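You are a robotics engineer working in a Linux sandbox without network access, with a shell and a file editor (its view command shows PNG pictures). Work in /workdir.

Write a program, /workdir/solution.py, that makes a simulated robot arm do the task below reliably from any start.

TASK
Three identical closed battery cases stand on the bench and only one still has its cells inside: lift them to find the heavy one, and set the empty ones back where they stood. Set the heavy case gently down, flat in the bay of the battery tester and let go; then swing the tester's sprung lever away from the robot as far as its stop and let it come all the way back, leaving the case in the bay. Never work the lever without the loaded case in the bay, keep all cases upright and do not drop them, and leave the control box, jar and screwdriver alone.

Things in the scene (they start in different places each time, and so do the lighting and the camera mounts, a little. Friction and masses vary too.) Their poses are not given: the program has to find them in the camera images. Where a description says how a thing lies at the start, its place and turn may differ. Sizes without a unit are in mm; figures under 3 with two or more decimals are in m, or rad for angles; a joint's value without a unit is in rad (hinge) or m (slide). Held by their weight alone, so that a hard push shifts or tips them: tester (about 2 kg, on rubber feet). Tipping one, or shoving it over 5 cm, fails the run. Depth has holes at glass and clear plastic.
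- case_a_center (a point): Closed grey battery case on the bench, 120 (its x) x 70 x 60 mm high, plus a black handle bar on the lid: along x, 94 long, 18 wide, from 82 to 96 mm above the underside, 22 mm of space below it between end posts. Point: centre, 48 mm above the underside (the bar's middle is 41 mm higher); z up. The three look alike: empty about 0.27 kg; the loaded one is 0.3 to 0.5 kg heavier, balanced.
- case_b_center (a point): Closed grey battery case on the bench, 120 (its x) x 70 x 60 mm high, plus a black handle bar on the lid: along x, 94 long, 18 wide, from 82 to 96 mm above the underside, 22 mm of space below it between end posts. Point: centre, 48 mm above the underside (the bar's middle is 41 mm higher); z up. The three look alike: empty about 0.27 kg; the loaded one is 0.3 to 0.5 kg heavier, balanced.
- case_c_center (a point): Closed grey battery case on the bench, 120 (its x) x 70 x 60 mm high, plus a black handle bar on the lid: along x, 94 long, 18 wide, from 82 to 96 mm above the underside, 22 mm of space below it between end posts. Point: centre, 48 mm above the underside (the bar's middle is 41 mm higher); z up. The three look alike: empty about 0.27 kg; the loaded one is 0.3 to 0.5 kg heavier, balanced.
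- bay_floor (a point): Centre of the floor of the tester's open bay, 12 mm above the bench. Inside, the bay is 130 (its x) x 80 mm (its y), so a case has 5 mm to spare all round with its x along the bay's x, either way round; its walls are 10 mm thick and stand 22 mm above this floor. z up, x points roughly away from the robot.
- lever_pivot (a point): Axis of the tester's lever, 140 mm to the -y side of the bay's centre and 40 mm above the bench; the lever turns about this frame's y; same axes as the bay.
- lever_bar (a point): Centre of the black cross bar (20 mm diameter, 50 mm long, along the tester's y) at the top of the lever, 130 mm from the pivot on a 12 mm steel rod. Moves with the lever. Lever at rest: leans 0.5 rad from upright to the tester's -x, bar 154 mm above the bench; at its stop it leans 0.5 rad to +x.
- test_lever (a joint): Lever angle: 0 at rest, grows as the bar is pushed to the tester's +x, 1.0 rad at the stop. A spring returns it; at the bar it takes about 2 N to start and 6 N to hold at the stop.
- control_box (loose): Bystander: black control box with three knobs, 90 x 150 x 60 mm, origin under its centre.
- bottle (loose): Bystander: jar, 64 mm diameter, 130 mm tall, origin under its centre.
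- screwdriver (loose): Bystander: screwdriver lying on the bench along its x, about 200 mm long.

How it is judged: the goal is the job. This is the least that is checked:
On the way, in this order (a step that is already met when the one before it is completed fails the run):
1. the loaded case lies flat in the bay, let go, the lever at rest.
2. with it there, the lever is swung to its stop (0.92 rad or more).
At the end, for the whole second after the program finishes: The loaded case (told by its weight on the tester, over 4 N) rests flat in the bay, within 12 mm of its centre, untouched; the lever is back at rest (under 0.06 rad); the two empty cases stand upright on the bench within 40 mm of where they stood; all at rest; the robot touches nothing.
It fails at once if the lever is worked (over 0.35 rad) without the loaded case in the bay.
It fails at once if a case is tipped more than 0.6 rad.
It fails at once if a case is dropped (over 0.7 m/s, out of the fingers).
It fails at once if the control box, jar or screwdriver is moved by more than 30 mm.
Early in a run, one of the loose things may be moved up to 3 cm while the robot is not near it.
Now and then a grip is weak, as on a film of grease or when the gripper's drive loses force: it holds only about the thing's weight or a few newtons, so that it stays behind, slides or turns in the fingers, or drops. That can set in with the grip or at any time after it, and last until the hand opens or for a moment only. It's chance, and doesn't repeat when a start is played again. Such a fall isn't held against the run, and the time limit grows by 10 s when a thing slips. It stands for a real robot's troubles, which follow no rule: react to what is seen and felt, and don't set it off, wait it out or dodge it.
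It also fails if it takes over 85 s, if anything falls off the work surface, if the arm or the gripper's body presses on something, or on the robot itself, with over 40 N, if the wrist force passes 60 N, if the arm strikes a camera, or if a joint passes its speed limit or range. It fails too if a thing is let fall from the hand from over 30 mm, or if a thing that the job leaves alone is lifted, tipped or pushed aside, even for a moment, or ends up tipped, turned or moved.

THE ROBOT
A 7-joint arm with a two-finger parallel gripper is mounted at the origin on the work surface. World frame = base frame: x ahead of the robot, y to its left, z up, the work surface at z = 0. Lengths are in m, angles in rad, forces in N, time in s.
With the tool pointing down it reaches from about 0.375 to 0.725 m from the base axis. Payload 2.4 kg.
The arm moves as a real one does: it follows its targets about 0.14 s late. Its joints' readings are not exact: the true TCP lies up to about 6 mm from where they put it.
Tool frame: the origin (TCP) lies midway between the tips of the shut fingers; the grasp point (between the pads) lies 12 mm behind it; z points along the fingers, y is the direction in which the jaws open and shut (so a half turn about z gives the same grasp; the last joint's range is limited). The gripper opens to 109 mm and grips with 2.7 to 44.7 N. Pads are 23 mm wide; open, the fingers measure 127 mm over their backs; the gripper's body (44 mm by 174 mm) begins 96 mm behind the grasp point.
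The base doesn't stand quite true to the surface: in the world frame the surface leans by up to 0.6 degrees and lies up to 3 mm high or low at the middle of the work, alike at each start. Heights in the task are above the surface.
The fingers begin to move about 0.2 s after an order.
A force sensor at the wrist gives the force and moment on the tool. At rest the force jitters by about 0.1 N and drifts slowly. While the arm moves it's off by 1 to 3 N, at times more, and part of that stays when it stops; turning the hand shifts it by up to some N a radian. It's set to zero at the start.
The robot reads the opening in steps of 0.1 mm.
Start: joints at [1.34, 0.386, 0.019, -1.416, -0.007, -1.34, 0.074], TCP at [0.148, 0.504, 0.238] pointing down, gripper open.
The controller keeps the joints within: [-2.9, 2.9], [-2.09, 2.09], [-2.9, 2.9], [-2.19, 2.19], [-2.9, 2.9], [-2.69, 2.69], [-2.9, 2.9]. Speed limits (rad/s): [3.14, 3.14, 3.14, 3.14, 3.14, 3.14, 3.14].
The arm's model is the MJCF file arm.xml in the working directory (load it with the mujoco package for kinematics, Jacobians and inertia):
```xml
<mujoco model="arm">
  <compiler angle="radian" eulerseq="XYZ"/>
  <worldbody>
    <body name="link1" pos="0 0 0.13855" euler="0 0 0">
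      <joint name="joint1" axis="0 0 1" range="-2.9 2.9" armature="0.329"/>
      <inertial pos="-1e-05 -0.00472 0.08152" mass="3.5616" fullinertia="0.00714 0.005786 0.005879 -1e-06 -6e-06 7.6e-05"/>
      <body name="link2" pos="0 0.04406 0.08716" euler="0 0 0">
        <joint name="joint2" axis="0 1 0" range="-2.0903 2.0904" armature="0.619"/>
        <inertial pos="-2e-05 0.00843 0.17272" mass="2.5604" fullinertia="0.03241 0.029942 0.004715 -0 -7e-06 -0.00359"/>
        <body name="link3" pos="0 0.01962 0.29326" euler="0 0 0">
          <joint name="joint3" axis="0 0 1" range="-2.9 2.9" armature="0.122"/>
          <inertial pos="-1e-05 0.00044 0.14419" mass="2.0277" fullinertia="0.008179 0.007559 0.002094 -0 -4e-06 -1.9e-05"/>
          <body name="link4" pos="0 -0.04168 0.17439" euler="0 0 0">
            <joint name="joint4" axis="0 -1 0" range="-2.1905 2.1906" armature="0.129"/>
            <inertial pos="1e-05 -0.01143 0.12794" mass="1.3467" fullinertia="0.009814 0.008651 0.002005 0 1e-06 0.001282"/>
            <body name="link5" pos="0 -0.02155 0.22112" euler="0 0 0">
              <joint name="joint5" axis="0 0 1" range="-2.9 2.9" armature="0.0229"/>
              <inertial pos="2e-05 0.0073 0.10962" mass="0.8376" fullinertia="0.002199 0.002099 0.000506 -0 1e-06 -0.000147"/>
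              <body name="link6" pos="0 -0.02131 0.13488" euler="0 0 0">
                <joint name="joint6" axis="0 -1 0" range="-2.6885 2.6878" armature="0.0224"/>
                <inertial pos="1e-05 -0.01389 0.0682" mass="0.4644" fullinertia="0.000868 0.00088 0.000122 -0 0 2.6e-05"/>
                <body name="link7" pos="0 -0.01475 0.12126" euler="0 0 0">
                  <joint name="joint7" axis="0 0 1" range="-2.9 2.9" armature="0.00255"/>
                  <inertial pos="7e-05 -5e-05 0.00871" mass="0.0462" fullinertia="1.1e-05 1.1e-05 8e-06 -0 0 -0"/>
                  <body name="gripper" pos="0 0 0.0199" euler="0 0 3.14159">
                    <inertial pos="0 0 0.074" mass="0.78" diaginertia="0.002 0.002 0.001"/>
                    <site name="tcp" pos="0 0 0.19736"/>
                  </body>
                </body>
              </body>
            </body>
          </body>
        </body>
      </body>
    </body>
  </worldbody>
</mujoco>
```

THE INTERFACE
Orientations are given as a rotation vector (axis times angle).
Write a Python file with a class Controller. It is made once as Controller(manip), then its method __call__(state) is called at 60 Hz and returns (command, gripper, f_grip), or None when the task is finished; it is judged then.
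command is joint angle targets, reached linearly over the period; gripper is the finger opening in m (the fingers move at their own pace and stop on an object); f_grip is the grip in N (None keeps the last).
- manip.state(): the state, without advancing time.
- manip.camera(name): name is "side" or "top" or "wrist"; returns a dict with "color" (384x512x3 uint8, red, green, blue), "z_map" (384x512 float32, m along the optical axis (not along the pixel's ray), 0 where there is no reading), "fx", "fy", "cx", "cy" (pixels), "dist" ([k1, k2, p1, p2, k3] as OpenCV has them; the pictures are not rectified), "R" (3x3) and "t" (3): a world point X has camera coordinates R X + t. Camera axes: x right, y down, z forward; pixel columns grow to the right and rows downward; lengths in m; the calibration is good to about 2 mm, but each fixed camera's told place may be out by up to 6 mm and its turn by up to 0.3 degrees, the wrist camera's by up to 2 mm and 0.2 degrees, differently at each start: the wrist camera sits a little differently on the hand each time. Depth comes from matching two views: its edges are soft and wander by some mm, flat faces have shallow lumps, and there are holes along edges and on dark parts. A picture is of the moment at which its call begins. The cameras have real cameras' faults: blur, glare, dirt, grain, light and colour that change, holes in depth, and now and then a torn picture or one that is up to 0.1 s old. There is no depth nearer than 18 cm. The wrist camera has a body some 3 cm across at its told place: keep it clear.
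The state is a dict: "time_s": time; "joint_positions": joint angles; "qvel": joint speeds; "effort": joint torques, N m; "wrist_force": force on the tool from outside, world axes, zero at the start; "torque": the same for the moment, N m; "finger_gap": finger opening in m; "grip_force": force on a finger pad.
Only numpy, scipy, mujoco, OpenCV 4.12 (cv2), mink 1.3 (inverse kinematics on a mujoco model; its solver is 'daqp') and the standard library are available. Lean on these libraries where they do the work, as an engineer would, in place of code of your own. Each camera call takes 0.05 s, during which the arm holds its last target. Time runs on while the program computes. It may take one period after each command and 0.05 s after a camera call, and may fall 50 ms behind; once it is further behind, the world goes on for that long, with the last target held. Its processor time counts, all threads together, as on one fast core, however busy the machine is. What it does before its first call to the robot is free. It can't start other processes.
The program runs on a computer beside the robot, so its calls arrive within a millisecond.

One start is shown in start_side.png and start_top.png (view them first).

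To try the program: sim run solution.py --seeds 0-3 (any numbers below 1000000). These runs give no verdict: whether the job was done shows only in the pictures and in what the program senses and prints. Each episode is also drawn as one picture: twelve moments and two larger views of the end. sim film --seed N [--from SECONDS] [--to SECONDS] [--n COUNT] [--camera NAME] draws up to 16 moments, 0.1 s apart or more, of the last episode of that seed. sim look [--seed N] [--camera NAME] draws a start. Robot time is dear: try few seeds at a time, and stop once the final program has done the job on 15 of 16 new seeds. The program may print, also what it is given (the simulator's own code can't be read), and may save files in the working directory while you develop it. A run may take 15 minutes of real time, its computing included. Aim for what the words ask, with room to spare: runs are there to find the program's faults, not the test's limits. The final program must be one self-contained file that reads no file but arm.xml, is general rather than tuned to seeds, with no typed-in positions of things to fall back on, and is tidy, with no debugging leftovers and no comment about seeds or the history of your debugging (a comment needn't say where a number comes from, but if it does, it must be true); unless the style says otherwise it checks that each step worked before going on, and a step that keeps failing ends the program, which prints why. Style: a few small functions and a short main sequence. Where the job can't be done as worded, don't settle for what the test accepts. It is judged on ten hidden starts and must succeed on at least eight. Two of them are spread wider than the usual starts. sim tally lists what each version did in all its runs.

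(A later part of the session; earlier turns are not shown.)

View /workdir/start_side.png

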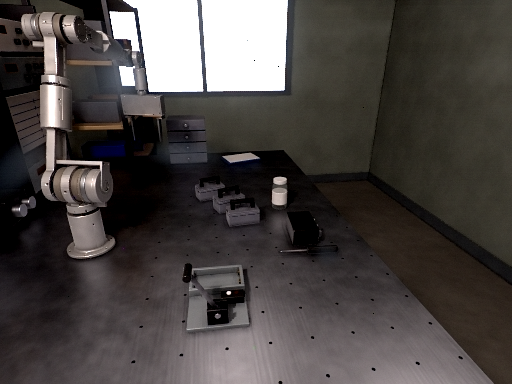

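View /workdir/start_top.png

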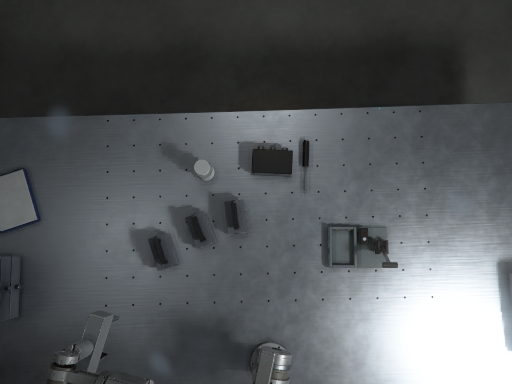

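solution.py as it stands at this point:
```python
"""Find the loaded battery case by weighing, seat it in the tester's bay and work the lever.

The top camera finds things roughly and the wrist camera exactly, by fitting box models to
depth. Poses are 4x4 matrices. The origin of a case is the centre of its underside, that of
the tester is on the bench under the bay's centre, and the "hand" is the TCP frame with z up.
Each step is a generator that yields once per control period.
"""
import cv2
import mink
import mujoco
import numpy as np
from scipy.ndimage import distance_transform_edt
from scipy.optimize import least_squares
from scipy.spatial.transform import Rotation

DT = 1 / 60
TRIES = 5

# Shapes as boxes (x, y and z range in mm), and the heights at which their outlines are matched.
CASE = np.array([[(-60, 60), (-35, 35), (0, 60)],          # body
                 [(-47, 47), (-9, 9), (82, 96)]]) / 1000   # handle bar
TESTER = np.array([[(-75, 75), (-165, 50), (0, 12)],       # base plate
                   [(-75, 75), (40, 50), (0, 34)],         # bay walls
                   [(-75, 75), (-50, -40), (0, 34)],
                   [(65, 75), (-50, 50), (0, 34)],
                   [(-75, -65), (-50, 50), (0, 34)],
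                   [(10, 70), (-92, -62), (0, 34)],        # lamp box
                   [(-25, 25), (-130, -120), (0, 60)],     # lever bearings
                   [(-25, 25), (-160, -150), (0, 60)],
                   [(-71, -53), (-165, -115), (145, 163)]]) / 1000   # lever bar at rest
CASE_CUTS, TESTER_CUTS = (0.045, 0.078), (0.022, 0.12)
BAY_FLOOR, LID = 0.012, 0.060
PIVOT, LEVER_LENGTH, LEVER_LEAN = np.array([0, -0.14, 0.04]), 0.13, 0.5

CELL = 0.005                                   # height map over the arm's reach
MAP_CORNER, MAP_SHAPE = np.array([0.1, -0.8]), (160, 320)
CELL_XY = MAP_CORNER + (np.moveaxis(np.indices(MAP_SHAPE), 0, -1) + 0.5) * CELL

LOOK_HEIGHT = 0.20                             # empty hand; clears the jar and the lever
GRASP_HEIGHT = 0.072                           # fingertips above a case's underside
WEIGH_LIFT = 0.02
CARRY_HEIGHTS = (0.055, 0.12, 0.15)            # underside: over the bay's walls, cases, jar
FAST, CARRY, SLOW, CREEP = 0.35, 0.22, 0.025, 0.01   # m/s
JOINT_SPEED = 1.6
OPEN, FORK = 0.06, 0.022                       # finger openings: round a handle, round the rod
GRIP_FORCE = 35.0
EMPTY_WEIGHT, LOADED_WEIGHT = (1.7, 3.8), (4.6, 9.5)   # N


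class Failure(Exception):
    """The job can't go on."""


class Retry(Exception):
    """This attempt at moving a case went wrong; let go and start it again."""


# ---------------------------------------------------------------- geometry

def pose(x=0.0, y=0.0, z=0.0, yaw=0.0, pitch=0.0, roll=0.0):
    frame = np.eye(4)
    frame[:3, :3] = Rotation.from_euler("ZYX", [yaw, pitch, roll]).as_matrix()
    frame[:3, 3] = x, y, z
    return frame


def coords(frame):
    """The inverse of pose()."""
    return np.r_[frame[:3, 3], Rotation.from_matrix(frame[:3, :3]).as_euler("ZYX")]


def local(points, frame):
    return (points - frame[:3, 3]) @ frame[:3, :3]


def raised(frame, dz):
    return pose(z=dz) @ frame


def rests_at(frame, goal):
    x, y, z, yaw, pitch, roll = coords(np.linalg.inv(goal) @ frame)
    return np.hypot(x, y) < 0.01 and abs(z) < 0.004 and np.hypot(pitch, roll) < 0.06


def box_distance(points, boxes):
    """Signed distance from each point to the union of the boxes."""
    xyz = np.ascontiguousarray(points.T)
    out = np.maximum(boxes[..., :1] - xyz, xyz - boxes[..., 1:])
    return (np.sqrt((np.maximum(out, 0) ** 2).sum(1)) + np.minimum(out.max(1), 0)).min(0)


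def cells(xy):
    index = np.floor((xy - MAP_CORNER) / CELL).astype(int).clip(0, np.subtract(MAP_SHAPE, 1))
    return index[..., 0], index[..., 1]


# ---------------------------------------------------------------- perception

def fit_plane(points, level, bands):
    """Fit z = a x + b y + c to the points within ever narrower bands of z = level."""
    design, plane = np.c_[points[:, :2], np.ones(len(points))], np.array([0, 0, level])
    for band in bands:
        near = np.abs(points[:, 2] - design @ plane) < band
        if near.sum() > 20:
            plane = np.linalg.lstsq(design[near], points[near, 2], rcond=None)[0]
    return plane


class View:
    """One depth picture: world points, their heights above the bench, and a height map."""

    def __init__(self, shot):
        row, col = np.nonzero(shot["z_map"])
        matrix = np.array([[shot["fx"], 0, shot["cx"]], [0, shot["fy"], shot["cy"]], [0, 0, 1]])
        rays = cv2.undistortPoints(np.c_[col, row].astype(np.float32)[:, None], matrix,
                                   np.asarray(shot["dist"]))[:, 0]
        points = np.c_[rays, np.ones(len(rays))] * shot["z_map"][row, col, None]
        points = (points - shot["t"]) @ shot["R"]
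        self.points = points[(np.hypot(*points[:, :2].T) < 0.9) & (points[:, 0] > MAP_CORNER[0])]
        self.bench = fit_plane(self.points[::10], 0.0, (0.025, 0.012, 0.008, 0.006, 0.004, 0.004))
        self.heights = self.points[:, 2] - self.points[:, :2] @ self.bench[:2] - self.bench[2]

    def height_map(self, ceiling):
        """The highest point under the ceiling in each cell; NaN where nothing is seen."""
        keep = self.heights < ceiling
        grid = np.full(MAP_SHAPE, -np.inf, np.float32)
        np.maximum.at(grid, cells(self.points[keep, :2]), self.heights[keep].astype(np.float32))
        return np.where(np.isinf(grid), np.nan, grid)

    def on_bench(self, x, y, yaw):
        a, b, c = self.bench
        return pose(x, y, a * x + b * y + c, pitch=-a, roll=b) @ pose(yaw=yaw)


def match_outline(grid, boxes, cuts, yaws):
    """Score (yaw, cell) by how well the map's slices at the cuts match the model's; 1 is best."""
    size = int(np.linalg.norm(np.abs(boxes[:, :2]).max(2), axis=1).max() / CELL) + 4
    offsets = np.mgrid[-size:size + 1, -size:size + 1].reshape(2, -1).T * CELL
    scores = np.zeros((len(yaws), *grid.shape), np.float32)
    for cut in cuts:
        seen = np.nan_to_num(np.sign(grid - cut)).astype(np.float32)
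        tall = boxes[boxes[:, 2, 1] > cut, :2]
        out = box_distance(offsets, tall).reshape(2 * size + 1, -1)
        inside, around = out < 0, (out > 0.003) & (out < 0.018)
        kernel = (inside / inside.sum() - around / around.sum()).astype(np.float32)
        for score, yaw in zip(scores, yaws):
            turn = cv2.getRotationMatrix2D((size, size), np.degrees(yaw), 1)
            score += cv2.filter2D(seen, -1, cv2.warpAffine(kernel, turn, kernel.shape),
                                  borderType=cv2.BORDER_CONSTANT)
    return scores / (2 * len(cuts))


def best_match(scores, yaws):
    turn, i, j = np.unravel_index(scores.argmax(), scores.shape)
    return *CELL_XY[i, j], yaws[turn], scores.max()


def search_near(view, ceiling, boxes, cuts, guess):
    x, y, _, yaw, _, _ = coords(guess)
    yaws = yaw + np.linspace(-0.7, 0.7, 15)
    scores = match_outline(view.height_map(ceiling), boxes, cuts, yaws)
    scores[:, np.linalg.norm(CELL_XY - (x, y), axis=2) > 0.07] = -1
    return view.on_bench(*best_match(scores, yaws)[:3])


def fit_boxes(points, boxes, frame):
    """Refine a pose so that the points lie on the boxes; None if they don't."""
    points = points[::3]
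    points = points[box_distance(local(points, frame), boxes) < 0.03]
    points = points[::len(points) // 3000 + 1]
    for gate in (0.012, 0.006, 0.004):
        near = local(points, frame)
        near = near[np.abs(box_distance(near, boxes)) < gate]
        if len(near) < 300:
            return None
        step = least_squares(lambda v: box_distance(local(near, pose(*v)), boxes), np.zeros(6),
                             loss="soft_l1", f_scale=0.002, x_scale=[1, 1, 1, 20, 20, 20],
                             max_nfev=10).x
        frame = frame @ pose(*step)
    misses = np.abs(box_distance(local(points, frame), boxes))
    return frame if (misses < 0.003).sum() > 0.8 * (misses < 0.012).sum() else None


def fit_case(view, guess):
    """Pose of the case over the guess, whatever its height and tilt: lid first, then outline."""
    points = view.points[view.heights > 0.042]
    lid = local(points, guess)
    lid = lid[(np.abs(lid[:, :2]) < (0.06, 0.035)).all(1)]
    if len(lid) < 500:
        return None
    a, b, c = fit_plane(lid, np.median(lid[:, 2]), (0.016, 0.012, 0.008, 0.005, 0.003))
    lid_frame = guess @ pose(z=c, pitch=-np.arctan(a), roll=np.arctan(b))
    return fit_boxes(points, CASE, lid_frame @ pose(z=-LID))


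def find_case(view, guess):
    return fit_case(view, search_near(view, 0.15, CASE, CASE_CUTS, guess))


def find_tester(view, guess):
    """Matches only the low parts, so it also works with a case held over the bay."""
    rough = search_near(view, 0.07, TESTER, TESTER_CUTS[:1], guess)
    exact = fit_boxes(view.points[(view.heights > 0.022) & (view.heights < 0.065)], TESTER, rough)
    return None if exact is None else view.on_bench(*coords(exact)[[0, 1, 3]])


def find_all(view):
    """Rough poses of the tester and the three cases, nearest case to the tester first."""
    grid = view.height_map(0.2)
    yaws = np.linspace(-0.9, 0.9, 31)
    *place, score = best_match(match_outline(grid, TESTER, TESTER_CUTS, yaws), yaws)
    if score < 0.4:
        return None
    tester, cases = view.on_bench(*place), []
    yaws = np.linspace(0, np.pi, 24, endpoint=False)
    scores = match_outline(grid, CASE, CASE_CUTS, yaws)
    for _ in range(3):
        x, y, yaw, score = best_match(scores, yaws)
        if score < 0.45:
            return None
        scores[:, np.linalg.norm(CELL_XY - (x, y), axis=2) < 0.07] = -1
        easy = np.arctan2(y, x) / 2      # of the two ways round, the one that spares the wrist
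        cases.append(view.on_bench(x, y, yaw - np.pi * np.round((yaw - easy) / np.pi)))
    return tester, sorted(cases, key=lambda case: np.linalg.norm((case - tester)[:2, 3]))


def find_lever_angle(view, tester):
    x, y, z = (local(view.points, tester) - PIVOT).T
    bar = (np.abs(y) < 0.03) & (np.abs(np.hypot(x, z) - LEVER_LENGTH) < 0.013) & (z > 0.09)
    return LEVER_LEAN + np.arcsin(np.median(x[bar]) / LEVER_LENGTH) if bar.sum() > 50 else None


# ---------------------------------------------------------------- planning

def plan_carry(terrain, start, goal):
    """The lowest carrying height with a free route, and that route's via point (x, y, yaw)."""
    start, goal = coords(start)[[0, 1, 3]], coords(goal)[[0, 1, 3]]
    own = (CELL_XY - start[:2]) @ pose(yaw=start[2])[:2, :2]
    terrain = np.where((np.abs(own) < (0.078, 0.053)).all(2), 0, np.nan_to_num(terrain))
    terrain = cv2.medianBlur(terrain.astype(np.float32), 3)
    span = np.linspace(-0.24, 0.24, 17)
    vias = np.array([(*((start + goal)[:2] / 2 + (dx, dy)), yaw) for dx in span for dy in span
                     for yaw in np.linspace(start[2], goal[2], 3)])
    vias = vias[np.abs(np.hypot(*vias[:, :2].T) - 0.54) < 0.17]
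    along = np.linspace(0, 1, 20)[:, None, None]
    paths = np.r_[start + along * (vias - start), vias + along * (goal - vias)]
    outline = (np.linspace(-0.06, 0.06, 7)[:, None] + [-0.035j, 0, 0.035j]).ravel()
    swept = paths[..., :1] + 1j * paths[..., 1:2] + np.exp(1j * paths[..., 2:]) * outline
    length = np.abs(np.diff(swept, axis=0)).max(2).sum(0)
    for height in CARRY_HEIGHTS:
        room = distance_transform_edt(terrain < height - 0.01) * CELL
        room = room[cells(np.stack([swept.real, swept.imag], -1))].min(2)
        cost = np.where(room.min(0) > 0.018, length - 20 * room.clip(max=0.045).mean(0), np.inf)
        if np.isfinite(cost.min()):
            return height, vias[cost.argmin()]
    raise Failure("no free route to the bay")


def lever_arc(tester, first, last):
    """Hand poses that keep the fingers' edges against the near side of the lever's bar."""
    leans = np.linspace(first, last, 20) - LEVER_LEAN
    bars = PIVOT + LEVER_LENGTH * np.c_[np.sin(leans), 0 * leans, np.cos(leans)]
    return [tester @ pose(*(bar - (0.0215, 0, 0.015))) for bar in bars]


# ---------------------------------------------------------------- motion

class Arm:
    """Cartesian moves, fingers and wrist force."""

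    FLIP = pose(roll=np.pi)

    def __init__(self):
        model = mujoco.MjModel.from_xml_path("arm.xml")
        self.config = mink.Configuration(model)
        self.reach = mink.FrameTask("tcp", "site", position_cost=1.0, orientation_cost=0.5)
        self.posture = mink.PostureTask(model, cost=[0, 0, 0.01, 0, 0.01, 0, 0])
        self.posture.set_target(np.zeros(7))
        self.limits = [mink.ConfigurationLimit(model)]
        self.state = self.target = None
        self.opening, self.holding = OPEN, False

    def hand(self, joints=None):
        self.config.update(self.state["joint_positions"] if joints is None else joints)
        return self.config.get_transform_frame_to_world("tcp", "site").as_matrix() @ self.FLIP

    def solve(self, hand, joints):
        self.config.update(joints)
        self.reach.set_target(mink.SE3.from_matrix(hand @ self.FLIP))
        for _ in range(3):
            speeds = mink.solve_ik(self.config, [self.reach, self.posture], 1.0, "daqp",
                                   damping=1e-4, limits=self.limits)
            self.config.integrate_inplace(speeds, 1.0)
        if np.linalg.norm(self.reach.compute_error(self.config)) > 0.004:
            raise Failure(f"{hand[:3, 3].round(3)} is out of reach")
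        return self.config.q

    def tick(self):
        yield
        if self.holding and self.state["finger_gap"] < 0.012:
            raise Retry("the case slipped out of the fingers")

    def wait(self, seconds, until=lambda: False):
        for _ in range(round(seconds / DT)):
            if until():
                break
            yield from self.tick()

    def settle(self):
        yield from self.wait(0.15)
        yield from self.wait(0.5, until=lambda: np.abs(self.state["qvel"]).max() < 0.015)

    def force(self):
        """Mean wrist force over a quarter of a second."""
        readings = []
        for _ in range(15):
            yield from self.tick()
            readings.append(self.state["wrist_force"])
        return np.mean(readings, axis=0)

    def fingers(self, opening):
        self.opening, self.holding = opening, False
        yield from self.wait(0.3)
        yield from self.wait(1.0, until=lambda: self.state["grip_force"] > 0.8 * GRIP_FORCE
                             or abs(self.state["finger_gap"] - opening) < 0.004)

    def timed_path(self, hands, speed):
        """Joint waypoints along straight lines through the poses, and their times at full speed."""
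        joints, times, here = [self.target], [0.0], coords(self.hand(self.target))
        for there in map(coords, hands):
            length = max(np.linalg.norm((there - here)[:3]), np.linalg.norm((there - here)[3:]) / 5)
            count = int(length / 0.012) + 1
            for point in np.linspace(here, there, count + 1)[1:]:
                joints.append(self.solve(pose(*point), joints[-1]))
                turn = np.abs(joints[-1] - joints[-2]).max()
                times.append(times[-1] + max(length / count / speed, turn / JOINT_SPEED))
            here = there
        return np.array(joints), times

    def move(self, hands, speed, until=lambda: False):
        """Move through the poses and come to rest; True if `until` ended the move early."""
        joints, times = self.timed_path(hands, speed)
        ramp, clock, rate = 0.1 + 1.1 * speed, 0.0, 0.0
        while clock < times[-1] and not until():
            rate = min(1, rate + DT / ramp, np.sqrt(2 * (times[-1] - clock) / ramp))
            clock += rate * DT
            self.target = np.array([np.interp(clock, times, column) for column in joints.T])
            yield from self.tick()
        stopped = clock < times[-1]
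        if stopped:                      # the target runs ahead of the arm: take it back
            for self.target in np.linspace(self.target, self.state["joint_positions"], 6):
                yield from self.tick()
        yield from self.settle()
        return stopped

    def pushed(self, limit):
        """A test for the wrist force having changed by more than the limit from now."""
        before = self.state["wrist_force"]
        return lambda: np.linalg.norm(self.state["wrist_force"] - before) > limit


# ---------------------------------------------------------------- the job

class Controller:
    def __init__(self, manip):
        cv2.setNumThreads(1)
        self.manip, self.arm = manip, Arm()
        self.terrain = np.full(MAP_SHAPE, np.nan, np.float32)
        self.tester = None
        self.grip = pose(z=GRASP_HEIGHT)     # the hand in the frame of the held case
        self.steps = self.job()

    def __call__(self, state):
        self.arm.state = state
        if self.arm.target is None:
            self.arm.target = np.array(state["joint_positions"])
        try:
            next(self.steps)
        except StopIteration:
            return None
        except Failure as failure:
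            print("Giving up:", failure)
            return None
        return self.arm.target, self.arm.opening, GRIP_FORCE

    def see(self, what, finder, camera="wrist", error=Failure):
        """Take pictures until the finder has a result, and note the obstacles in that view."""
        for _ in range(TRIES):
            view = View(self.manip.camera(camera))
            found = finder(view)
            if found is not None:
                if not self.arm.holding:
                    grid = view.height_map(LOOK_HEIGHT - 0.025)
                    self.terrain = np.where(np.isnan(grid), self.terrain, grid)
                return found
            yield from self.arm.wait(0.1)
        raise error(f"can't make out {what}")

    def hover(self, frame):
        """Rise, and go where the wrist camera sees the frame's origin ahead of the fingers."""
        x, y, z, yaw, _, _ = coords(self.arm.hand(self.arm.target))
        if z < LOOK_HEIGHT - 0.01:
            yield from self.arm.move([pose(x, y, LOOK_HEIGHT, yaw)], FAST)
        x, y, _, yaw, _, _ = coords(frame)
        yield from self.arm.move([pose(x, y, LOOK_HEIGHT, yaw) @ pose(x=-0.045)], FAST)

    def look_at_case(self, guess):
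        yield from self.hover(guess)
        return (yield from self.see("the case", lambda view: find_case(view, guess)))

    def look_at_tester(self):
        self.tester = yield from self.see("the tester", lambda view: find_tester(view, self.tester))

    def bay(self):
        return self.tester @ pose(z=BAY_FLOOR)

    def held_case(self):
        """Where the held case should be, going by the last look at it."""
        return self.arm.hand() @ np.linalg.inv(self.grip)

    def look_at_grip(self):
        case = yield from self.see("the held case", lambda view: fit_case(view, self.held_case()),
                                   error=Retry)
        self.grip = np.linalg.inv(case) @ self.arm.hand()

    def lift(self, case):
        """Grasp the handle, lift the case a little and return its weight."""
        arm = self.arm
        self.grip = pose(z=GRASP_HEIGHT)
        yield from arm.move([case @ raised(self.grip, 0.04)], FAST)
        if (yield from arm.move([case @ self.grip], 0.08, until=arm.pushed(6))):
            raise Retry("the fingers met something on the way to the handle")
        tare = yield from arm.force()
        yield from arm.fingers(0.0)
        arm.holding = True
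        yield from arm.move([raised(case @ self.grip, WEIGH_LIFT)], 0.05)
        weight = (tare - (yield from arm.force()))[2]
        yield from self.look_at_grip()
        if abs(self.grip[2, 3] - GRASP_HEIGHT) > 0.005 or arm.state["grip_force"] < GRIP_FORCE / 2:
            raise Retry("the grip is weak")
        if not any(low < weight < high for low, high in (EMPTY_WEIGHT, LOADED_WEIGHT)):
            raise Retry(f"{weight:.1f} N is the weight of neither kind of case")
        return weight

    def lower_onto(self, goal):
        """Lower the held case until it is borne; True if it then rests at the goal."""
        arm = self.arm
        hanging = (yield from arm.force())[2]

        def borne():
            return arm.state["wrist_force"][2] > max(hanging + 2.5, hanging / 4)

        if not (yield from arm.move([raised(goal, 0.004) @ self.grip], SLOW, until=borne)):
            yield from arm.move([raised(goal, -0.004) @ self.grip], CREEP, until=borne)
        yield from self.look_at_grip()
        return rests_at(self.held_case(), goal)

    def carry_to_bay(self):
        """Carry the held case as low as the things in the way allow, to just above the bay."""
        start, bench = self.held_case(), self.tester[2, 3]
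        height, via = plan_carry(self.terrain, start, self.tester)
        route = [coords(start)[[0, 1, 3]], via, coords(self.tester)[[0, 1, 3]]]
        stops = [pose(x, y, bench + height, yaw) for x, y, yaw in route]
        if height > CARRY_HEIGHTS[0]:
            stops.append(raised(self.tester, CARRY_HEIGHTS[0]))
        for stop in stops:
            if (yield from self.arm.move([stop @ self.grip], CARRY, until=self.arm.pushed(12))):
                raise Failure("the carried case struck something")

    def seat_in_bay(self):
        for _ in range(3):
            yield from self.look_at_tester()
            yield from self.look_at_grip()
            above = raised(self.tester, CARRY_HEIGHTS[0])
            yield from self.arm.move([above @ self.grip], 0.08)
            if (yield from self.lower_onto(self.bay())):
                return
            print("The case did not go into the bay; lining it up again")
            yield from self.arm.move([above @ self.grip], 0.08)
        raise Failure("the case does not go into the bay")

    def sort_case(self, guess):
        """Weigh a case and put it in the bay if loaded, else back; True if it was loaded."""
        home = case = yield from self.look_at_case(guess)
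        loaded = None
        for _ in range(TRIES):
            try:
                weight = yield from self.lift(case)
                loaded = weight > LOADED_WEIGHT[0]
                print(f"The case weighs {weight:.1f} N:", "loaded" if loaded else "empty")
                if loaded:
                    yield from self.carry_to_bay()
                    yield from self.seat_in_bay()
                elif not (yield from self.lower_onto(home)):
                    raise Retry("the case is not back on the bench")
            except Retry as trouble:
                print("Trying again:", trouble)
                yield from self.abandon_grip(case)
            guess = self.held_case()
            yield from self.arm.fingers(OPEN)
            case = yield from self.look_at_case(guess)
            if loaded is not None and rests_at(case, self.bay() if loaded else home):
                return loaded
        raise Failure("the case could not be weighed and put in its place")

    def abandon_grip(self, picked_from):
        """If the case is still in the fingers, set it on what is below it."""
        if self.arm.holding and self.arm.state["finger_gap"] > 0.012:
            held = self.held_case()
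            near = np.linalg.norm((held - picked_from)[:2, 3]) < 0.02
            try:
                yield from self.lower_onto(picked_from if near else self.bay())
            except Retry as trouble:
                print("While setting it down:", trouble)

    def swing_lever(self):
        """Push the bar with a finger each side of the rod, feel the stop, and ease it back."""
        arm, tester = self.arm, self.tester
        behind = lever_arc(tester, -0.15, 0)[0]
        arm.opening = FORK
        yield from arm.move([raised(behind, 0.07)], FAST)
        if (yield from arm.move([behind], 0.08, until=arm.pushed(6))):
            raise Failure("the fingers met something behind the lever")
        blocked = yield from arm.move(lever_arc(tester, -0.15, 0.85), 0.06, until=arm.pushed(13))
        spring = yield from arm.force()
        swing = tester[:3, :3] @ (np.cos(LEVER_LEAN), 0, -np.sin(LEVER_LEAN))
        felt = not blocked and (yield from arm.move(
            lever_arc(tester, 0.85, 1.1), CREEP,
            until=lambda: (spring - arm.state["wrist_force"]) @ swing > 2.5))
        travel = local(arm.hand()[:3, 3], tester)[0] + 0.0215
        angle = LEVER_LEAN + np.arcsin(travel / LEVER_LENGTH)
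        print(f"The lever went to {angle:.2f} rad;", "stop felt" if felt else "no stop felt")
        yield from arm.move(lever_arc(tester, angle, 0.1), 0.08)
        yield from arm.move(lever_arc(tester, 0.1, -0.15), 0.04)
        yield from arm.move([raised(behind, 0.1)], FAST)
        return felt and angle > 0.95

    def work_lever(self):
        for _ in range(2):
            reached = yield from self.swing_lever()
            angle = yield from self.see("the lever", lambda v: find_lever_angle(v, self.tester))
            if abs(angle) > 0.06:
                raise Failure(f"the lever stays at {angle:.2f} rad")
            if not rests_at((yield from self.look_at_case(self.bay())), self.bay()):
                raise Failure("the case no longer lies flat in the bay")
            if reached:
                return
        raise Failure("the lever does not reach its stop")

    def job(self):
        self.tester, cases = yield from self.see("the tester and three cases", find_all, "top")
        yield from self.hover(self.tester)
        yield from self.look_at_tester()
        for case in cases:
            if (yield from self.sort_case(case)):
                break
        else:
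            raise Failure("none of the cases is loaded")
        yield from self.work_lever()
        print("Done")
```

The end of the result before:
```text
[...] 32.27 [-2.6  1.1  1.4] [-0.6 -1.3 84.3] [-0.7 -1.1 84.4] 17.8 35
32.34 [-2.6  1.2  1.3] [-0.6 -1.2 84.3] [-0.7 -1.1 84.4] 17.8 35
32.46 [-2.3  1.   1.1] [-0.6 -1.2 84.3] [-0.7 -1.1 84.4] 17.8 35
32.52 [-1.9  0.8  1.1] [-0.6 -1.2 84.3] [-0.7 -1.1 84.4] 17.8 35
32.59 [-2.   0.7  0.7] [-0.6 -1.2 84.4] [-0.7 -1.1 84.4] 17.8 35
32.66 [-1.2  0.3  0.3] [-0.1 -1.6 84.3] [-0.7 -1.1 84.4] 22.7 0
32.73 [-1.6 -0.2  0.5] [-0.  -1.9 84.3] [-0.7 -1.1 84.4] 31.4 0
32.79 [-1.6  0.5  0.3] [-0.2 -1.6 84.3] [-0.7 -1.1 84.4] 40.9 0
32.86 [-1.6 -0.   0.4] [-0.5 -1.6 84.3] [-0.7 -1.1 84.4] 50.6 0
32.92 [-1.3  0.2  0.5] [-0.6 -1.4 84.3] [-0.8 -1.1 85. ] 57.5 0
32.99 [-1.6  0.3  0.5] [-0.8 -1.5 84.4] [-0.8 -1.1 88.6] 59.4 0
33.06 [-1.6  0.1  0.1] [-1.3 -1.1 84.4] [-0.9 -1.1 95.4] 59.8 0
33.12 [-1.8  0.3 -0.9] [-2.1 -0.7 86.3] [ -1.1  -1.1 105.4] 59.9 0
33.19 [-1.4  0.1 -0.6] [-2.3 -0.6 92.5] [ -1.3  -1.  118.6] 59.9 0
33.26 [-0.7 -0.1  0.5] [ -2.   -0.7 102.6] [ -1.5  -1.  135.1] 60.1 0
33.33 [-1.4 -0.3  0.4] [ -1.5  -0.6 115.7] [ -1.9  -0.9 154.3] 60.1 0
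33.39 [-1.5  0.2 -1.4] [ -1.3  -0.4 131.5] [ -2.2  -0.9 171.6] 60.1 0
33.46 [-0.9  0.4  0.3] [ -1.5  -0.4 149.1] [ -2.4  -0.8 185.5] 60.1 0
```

```bash
cd /workdir; python - <<'E'
s=open('solution.py').read()
def rep(a,b):
    global s
    assert s.count(a)==1,a
    s=s.replace(a,b)
rep('''        x, y, z, yaw, _, _ = coords(self.arm.hand(self.arm.target))
        if z < LOOK_HEIGHT - 0.01:
            yield from self.arm.move([pose(x, y, LOOK_HEIGHT, yaw)], FAST)
        x, y, _, yaw, _, _ = coords(frame)
        yield from self.arm.move([pose(x, y, LOOK_HEIGHT, yaw) @ pose(x=-0.045)], FAST)
''','''        here = self.arm.hand(self.arm.target)
        if here[2, 3] < LOOK_HEIGHT - 0.01:
            yield from self.arm.move([raised(here, LOOK_HEIGHT - here[2, 3])], FAST)
        yield from self.arm.move(travel_arc(here, frame @ pose(x=-0.045)), FAST)
''')
rep('''def lever_arc(''','''def travel_arc(start, goal):
    """Upright hand poses at the looking height that swing round the base from start to goal."""
    ends = [(np.hypot(x, y), np.arctan2(y, x), yaw) for x, y, yaw in map(plan_view, (start, goal))]
    return [pose(radius * np.cos(bearing), radius * np.sin(bearing), LOOK_HEIGHT, yaw)
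            for radius, bearing, yaw in np.linspace(*ends, 10)[1:]]


def lever_arc(''')
rep('''def local(''','''def plan_view(frame):
    """x, y and yaw."""
    return coords(frame)[[0, 1, 3]]


def local(''')
rep("view.on_bench(*coords(exact)[[0, 1, 3]])","view.on_bench(*plan_view(exact))")
rep("coords(start)[[0, 1, 3]], coords(goal)[[0, 1, 3]]","plan_view(start), plan_view(goal)")
rep("[coords(start)[[0, 1, 3]], via, coords(self.tester)[[0, 1, 3]]]","[plan_view(start), via, plan_view(self.tester)]")
rep('''    x, y, _, yaw, _, _ = coords(guess)
''','''    x, y, yaw = plan_view(guess)
''')
rep('''    vias = vias[np.abs(np.hypot(*vias[:, :2].T) - 0.54) < 0.17]
''','')
rep('''    outline = (np.lin''','''    radius = np.linalg.norm(paths[..., :2], axis=2)
    reachable = (radius.min(0) > 0.33) & (np.hypot(*vias[:, :2].T) < 0.73)
    outline = (np.lin''')
rep('''        cost = np.where(room.min(0) > 0.018, length - 20 * room.clip(max=0.045).mean(0), np.inf)
        if np.isfinite(cost.min()):
            return height, vias[cost.argmin()]''','''        free = reachable & (room.min(0) > 0.018)
        if free.any():
            cost = length - 20 * room.clip(max=0.045).mean(0)
            return height, vias[free][cost[free].argmin()]''')
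rep('''        if not (yield from arm.move([raised(goal, 0.004) @ self.grip], SLOW, until=borne)):
            yield from arm.move([raised(goal, -0.004) @ self.grip], CREEP, until=borne)
''','''        for clearance, speed in ((0.004, SLOW), (-0.004, CREEP)):
            stop = raised(goal, clearance)
            if self.held_case()[2, 3] > stop[2, 3]:
                if (yield from arm.move([stop @ self.grip], speed, until=borne)):
                    break
''')
rep('''raise Failure("the carried case struck something")''','''raise Retry("the carried case struck something")''')
rep('''    def seat_in_bay(self):
        for _ in range(3):
            yield from self.look_at_tester()
            yield from self.look_at_grip()
            above = raised(self.tester, CARRY_HEIGHTS[0])
            yield from self.arm.move([above @ self.grip], 0.08)
            if (yield from self.lower_onto(self.bay())):
                return
            print("The case did not go into the bay; lining it up again")
            yield from self.arm.move([above @ self.grip], 0.08)
        raise Failure("the case does not go into the bay")
''','''    def seat_in_bay(self):
        """Line the case up by a look at both it and the bay, then lower it in."""
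        for _ in range(TRIES):
            yield from self.look_at_tester()
            yield from self.look_at_grip()
            above = raised(self.tester, CARRY_HEIGHTS[0])
            offset = np.linalg.norm((above - self.held_case())[:2, 3])
            yield from self.arm.move([above @ self.grip], 0.08)
            if offset < 0.006:
                if (yield from self.lower_onto(self.bay())):
                    return
                print("The case did not go into the bay; lining it up again")
                yield from self.arm.move([above @ self.grip], 0.08)
        raise Failure("the case does not go into the bay")
''')
rep("self.abandon_grip(case)","self.abandon_grip()")
rep('''    def abandon_grip(self, picked_from):
        """If the case is still in the fingers, set it on what is below it."""
        if self.arm.holding and self.arm.state["finger_gap"] > 0.012:
            held = self.held_case()
            near = np.linalg.norm((held - picked_from)[:2, 3]) < 0.02
            try:
                yield from self.lower_onto(picked_from if near else self.bay())
''','''    def abandon_grip(self):
        """If the case is still in the fingers, set it on whatever is below it."""
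        if self.arm.holding and not self.arm.lost_hold():
            held = self.held_case()
            drop = (held - self.view.on_bench(*plan_view(held)))[2, 3]
            try:
                yield from self.lower_onto(raised(held, -drop))
''')
rep('''    def tick(self):
        yield
        if self.holding and self.state["finger_gap"] < 0.012:''','''    def lost_hold(self):
        return self.holding and self.state["finger_gap"] < 0.012

    def tick(self):
        yield
        if self.lost_hold():''')
rep('''            view = View(self.manip.camera(camera))
            found = finder(view)''','''            self.view = View(self.manip.camera(camera))
            found = finder(self.view)''')
rep("grid = view.height_map(LOOK","grid = self.view.height_map(LOOK")
rep("        self.tester = None\n","        self.tester = self.view = None\n")
open('solution.py','w').write(s)
E
cat > syn.py <<'E'
from solution import *
import pickle,glob,sys
cv2.setNumThreads(1);np.set_printoptions(precision=1,suppress=True)
d=pickle.load(open(sorted(glob.glob('data/g0*'))[0],'rb'));w=d['wrist'];arm=Arm();H0=arm.hand(d['st']['joint_positions'])
C=np.eye(4);C[:3,:3]=w['R'];C[:3,3]=w['t'];mount=np.linalg.inv(H0)@np.linalg.inv(C)
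u,v=np.meshgrid(np.arange(512),np.arange(384));rays=np.stack([(u-255.5)/349,(v-191.5)/349,np.ones(u.shape)],-1).reshape(-1,3)
rng=np.random.default_rng(0)
FULL=np.r_[CASE,np.array([[(-47,-37),(-9,9),(60,82)],[(37,47),(-9,9),(60,82)]])/1000]
def render(hand,things):
    cam=hand@mount;D=rays@cam[:3,:3].T;z=-cam[2,3]/D[:,2]
    for T,B in things:
        o=local(cam[:3,3],T);dd=D@T[:3,:3]
        for b in B:
            t=(b.T[:,None]-o)/dd;n,f=t.min(0).max(1),t.max(0).min(1);k=(n<f)&(n>0);z[k]=np.minimum(z[k],n[k])
    z=cv2.GaussianBlur(z.reshape(384,512),(0,0),.6)+rng.normal(0,.0007,(384,512));z[z<.18]=0;z[228:,100:300]=0
    I=np.linalg.inv(cam);return dict(z_map=z,fx=349,fy=349,cx=255.5,cy=191.5,dist=np.zeros(5),R=I[:3,:3],t=I[:3,3])
T=pose(.55,-.15);bad=0
for i in range(60):
    roll,pitch=[(rng.uniform(-.6,.6),0),(0,rng.uniform(-.3,.3)),(rng.uniform(-.4,.4),rng.uniform(-.2,.2))][i%3]
    c=T@pose(rng.uniform(-.02,.02),rng.uniform(0,.07),rng.choice([0,.012])+.035*abs(np.sin(roll))+.06*abs(np.sin(pitch)),rng.uniform(-.4,.4),pitch,roll)
    g=pose(*(c[:2,3]+rng.uniform(-.03,.03,2)),0,plan_view(c)[2]+rng.uniform(-.3,.3))
    r=find_case(View(render(pose(*g[:2,3],.2,plan_view(g)[2])@pose(x=-.045),[(T,TESTER),(c,FULL)])),g)
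    e=None if r is None else coords(np.linalg.inv(c)@r)*1e3
    if e is None or abs(e[:3]).max()>2.5 or abs(e[3:]).max()>40: bad+=1;print(i,round(roll,2),round(pitch,2),round(c[2,3],3),e)
print('bad',bad)
E
python syn.py
cat > top.py <<'E'
import pickle,time
class Controller:
    def __init__(s,m): s.m=m
    def __call__(s,st):
        pickle.dump([s.m.camera('top') for _ in range(2)],open(f'/workdir/data/top_{time.time_ns()}.pkl','wb'))
E
sim run top.py --seeds 100-123 | tail -2
```

```text
9 -0.42 0 0.026 None
21 -0.58 0 0.019 None
39 0.52 0 0.017 None
48 -0.54 0 0.018 None
50 0.21 -0.19 0.031 [-4.6 -0.9  0.  -1.9  0.5 -0.4]
59 -0.32 -0.07 0.027 None
bad 6
  peaks (forces smoothed over 0.04 s; joint_speed as a share of its limit): {'wrist_N': 0.06, 'joint_speed': 0.0}
24 run
```

```bash
cd /workdir; python - <<'E'
s=open('solution.py').read()
a='''    return fit_case(view, search_near(view, 0.15, CASE, CASE_CUTS, guess))
'''
assert a in s
s=s.replace(a,'''    """Pose of a case near the guess; one that has fallen may be leaning on something."""
    rough = search_near(view, 0.15, CASE, CASE_CUTS, guess)
    for roll in (0, 0.45, -0.45):
        case = fit_case(view, rough @ pose(z=LID, roll=roll) @ pose(z=-LID))
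        if case is not None:
            return fit_case(view, case)
    return None
''')
open('solution.py','w').write(s)
E
python syn.py
cat > t5.py <<'E'
from solution import *
import solution as S,pickle,glob
cv2.setNumThreads(1);np.set_printoptions(precision=2,suppress=True,linewidth=200)
ims=[]
for f in sorted(glob.glob('data/top_*')):
    for n,c in enumerate(pickle.load(open(f,'rb'))):
        v=View(c);r=find_all(v);g=v.height_map(.2)
        if r is None: print('NONE');continue
        T,C=r
        y=np.linspace(-.9,.9,31);s=match_outline(g,TESTER,TESTER_CUTS,y);t1=s.max();s[:,np.linalg.norm(CELL_XY-T[:2,3],axis=2)<.04]=-1;t2=s.max()
        y=np.linspace(0,np.pi,24,endpoint=False);s=match_outline(g,CASE,CASE_CUTS,y);cs=[]
        for k in C: m=np.linalg.norm(CELL_XY-k[:2,3],axis=2)<.07;cs.append(s[:,m].max());s[:,m]=-1
        if n==0:
            ter=v.height_map(.175);pl=[plan_carry(ter,k,T)[0] for k in C]
            lev=np.hypot(*(T@[.04,-.14,0,1])[:2])
            print(plan_view(T),np.array([t1,t2]),np.array(cs),s.max().round(2),'r',np.array([np.hypot(*k[:2,3]) for k in C]),round(lev,3),pl)
            im=cv2.applyColorMap((np.nan_to_num(g)/.16*255).clip(0,255).astype(np.uint8),cv2.COLORMAP_TURBO)
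            for k in C:
                h,via=plan_carry(ter,k,T);p=np.array([k[:2,3],via[:2],T[:2,3]]);cv2.polylines(im,[np.array(cells(p)).T[:,::-1].astype(np.int32).copy()],False,(255,255,255) if h<.06 else (0,0,255))
            ims.append(cv2.resize(im[::-1,::-1][:,50:270],None,fx=1.5,fy=1.5))
        else: print('     ',plan_view(T),np.array([t1,t2]),round(min(cs),2))
cv2.imwrite('m.png',np.vstack([np.hstack(ims[i:i+6]) for i in range(0,len(ims)-5,6)]))
E
python t5.py
```

View /workdir/m.png

```text
9 -0.42 0 0.026 [  -0.8   25.    25.    -0.3    0.4 1569.9]
21 -0.58 0 0.019 [  -0.    25.    25.1   -0.6    0.6 1572.3]
48 -0.54 0 0.018 [  -0.    25.    25.     0.3   -0.3 1570.6]
59 -0.32 -0.07 0.027 [  -0.1   25.    25.1    2.5   -0.7 1570.4]
bad 4
[ 0.58 -0.26  0.06] [0.69 0.41] [0.87 0.87 0.88] 0.43 r [0.64 0.54 0.71] 0.747 [0.055, 0.055, 0.12]
      [ 0.58 -0.26  0.06] [0.68 0.41] 0.85
[ 0.44 -0.16 -0.18] [0.73 0.46] [0.83 0.86 0.89] 0.45 r [0.45 0.68 0.56] 0.548 [0.055, 0.055, 0.12]
      [ 0.44 -0.16 -0.18] [0.75 0.43] 0.82
[ 0.44 -0.14 -0.06] [0.72 0.44] [0.83 0.87 0.87] 0.49 r [0.58 0.51 0.66] 0.549 [0.055, 0.055, 0.055]
      [ 0.44 -0.14 -0.06] [0.72 0.43] 0.8
[ 0.41 -0.3   0.18] [0.68 0.39] [0.91 0.89 0.8 ] 0.45 r [0.62 0.61 0.65] 0.641 [0.055, 0.055, 0.055]
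      [ 0.41 -0.3   0.18] [0.66 0.39] 0.88
[ 0.53 -0.18  0.  ] [0.65 0.43] [0.86 0.88 0.83] 0.47 r [0.67 0.57 0.69] 0.657 [0.055, 0.055, 0.055]
      [ 0.53 -0.18 -0.  ] [0.78 0.44] 0.85
[ 0.55 -0.15 -0.12] [0.71 0.41] [0.84 0.8  0.84] 0.46 r [0.71 0.58 0.45] 0.643 [0.055, 0.055, 0.055]
      [ 0.55 -0.15 -0.12] [0.7  0.41] 0.84
[ 0.47 -0.07  0.  ] [0.74 0.45] [0.92 0.87 0.86] 0.48 r [0.6  0.55 0.62] 0.553 [0.055, 0.055, 0.055]
      [ 0.47 -0.07  0.  ] [0.83 0.46] 0.88
[ 0.51 -0.17  0.12] [0.69 0.41] [0.93 0.94 0.85] 0.44 r [0.47 0.48 0.7 ] 0.646 [0.055, 0.12, 0.12]
      [ 0.52 -0.17  0.12] [0.69 0.41] 0.87
[ 0.62 -0.18 -0.  ] [0.69 0.39] [0.87 0.89 0.89] 0.42 r [0.71 0.43 0.61] 0.735 [0.055, 0.055, 0.12]
      [ 0.62 -0.18  0.  ] [0.67 0.43] 0.87
[ 0.57 -0.07  0.  ] [0.75 0.42] [0.88 0.95 0.87] 0.46 r [0.44 0.59 0.7 ] 0.642 [0.055, 0.055, 0.12]
      [ 0.57 -0.07 -0.06] [0.71 0.47] 0.87
[ 0.46 -0.32  0.06] [0.61 0.37] [0.92 0.92 0.9 ] 0.48 r [0.48 0.51 0.67] 0.687 [0.055, 0.055, 0.12]
      [ 0.46 -0.32  0.12] [0.67 0.4 ] 0.9
[ 0.51 -0.22  0.  ] [0.73 0.41] [0.78 0.78 0.9 ] 0.47 r [0.47 0.57 0.56] 0.658 [0.055, 0.055, 0.055]
      [ 0.51 -0.22 -0.  ] [0.72 0.39] 0.82
[ 0.59 -0.18  0.06] [0.71 0.43] [0.88 0.93 0.8 ] 0.48 r [0.64 0.46 0.5 ] 0.71 [0.055, 0.055, 0.12]
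      [ 0.59 -0.18  0.06] [0.75 0.45] 0.9
[ 0.54 -0.08 -0.18] [0.77 0.43] [0.9  0.93 0.86] 0.47 r [0.64 0.58 0.52] 0.595 [0.055, 0.055, 0.055]
      [ 0.54 -0.08 -0.18] [0.74 0.46] 0.87
[ 0.53 -0.3   0.12] [0.67 0.39] [0.87 0.9  0.85] 0.45 r [0.5  0.72 0.58] 0.733 [0.055, 0.12, 0.12]
      [ 0.54 -0.31  0.06] [0.72 0.49] 0.84
[ 0.5  -0.05  0.18] [0.7  0.37] [0.8  0.88 0.91] 0.47 r [0.5  0.66 0.56] 0.596 [0.055, 0.055, 0.12]
      [ 0.51 -0.05  0.12] [0.71 0.42] 0.87
[ 0.37 -0.19  0.18] [0.69 0.44] [0.91 0.96 0.94] 0.48 r [0.51 0.43 0.5 ] 0.54 [0.055, 0.055, 0.12]
      [ 0.38 -0.19  0.18] [0.7  0.42] 0.92
[ 0.48 -0.16  0.  ] [0.65 0.4 ] [0.93 0.85 0.81] 0.45 r [0.47 0.51 0.58] 0.604 [0.055, 0.12, 0.12]
      [ 0.49 -0.16 -0.06] [0.66 0.39] 0.85
[ 0.43 -0.13 -0.12] [0.67 0.42] [0.9  0.95 0.92] 0.47 r [0.62 0.43 0.54] 0.533 [0.055, 0.055, 0.12]
      [ 0.43 -0.13 -0.12] [0.7  0.45] 0.89
[ 0.59 -0.2  -0.06] [0.71 0.44] [0.94 0.98 0.88] 0.47 r [0.42 0.44 0.72] 0.713 [0.055, 0.055, 0.055]
      [ 0.6  -0.2  -0.06] [0.65 0.4 ] 0.87
[ 0.57 -0.11  0.06] [0.73 0.4 ] [0.92 0.86 0.83] 0.46 r [0.53 0.65 0.68] 0.669 [0.055, 0.12, 0.12]
      [ 0.57 -0.11  0.06] [0.64 0.38] 0.8
[ 0.47 -0.21  0.  ] [0.71 0.42] [0.85 0.92 0.65] 0.43 r [0.47 0.48 0.62] 0.619 [0.055, 0.12, 0.12]
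      [ 0.47 -0.21  0.  ] [0.69 0.41] 0.83
[ 0.44 -0.18 -0.12] [0.74 0.42] [0.8  0.92 0.76] 0.44 r [0.41 0.57 0.58] 0.568 [0.055, 0.055, 0.12]
      [ 0.44 -0.18 -0.06] [0.68 0.43] 0.65
[ 0.47 -0.33 -0.12] [0.64 0.36] [0.92 0.82 0.81] 0.46 r [0.48 0.57 0.69] 0.68 [0.055, 0.055, 0.12]
      [ 0.47 -0.33 -0.12] [0.61 0.36] 0.8
```

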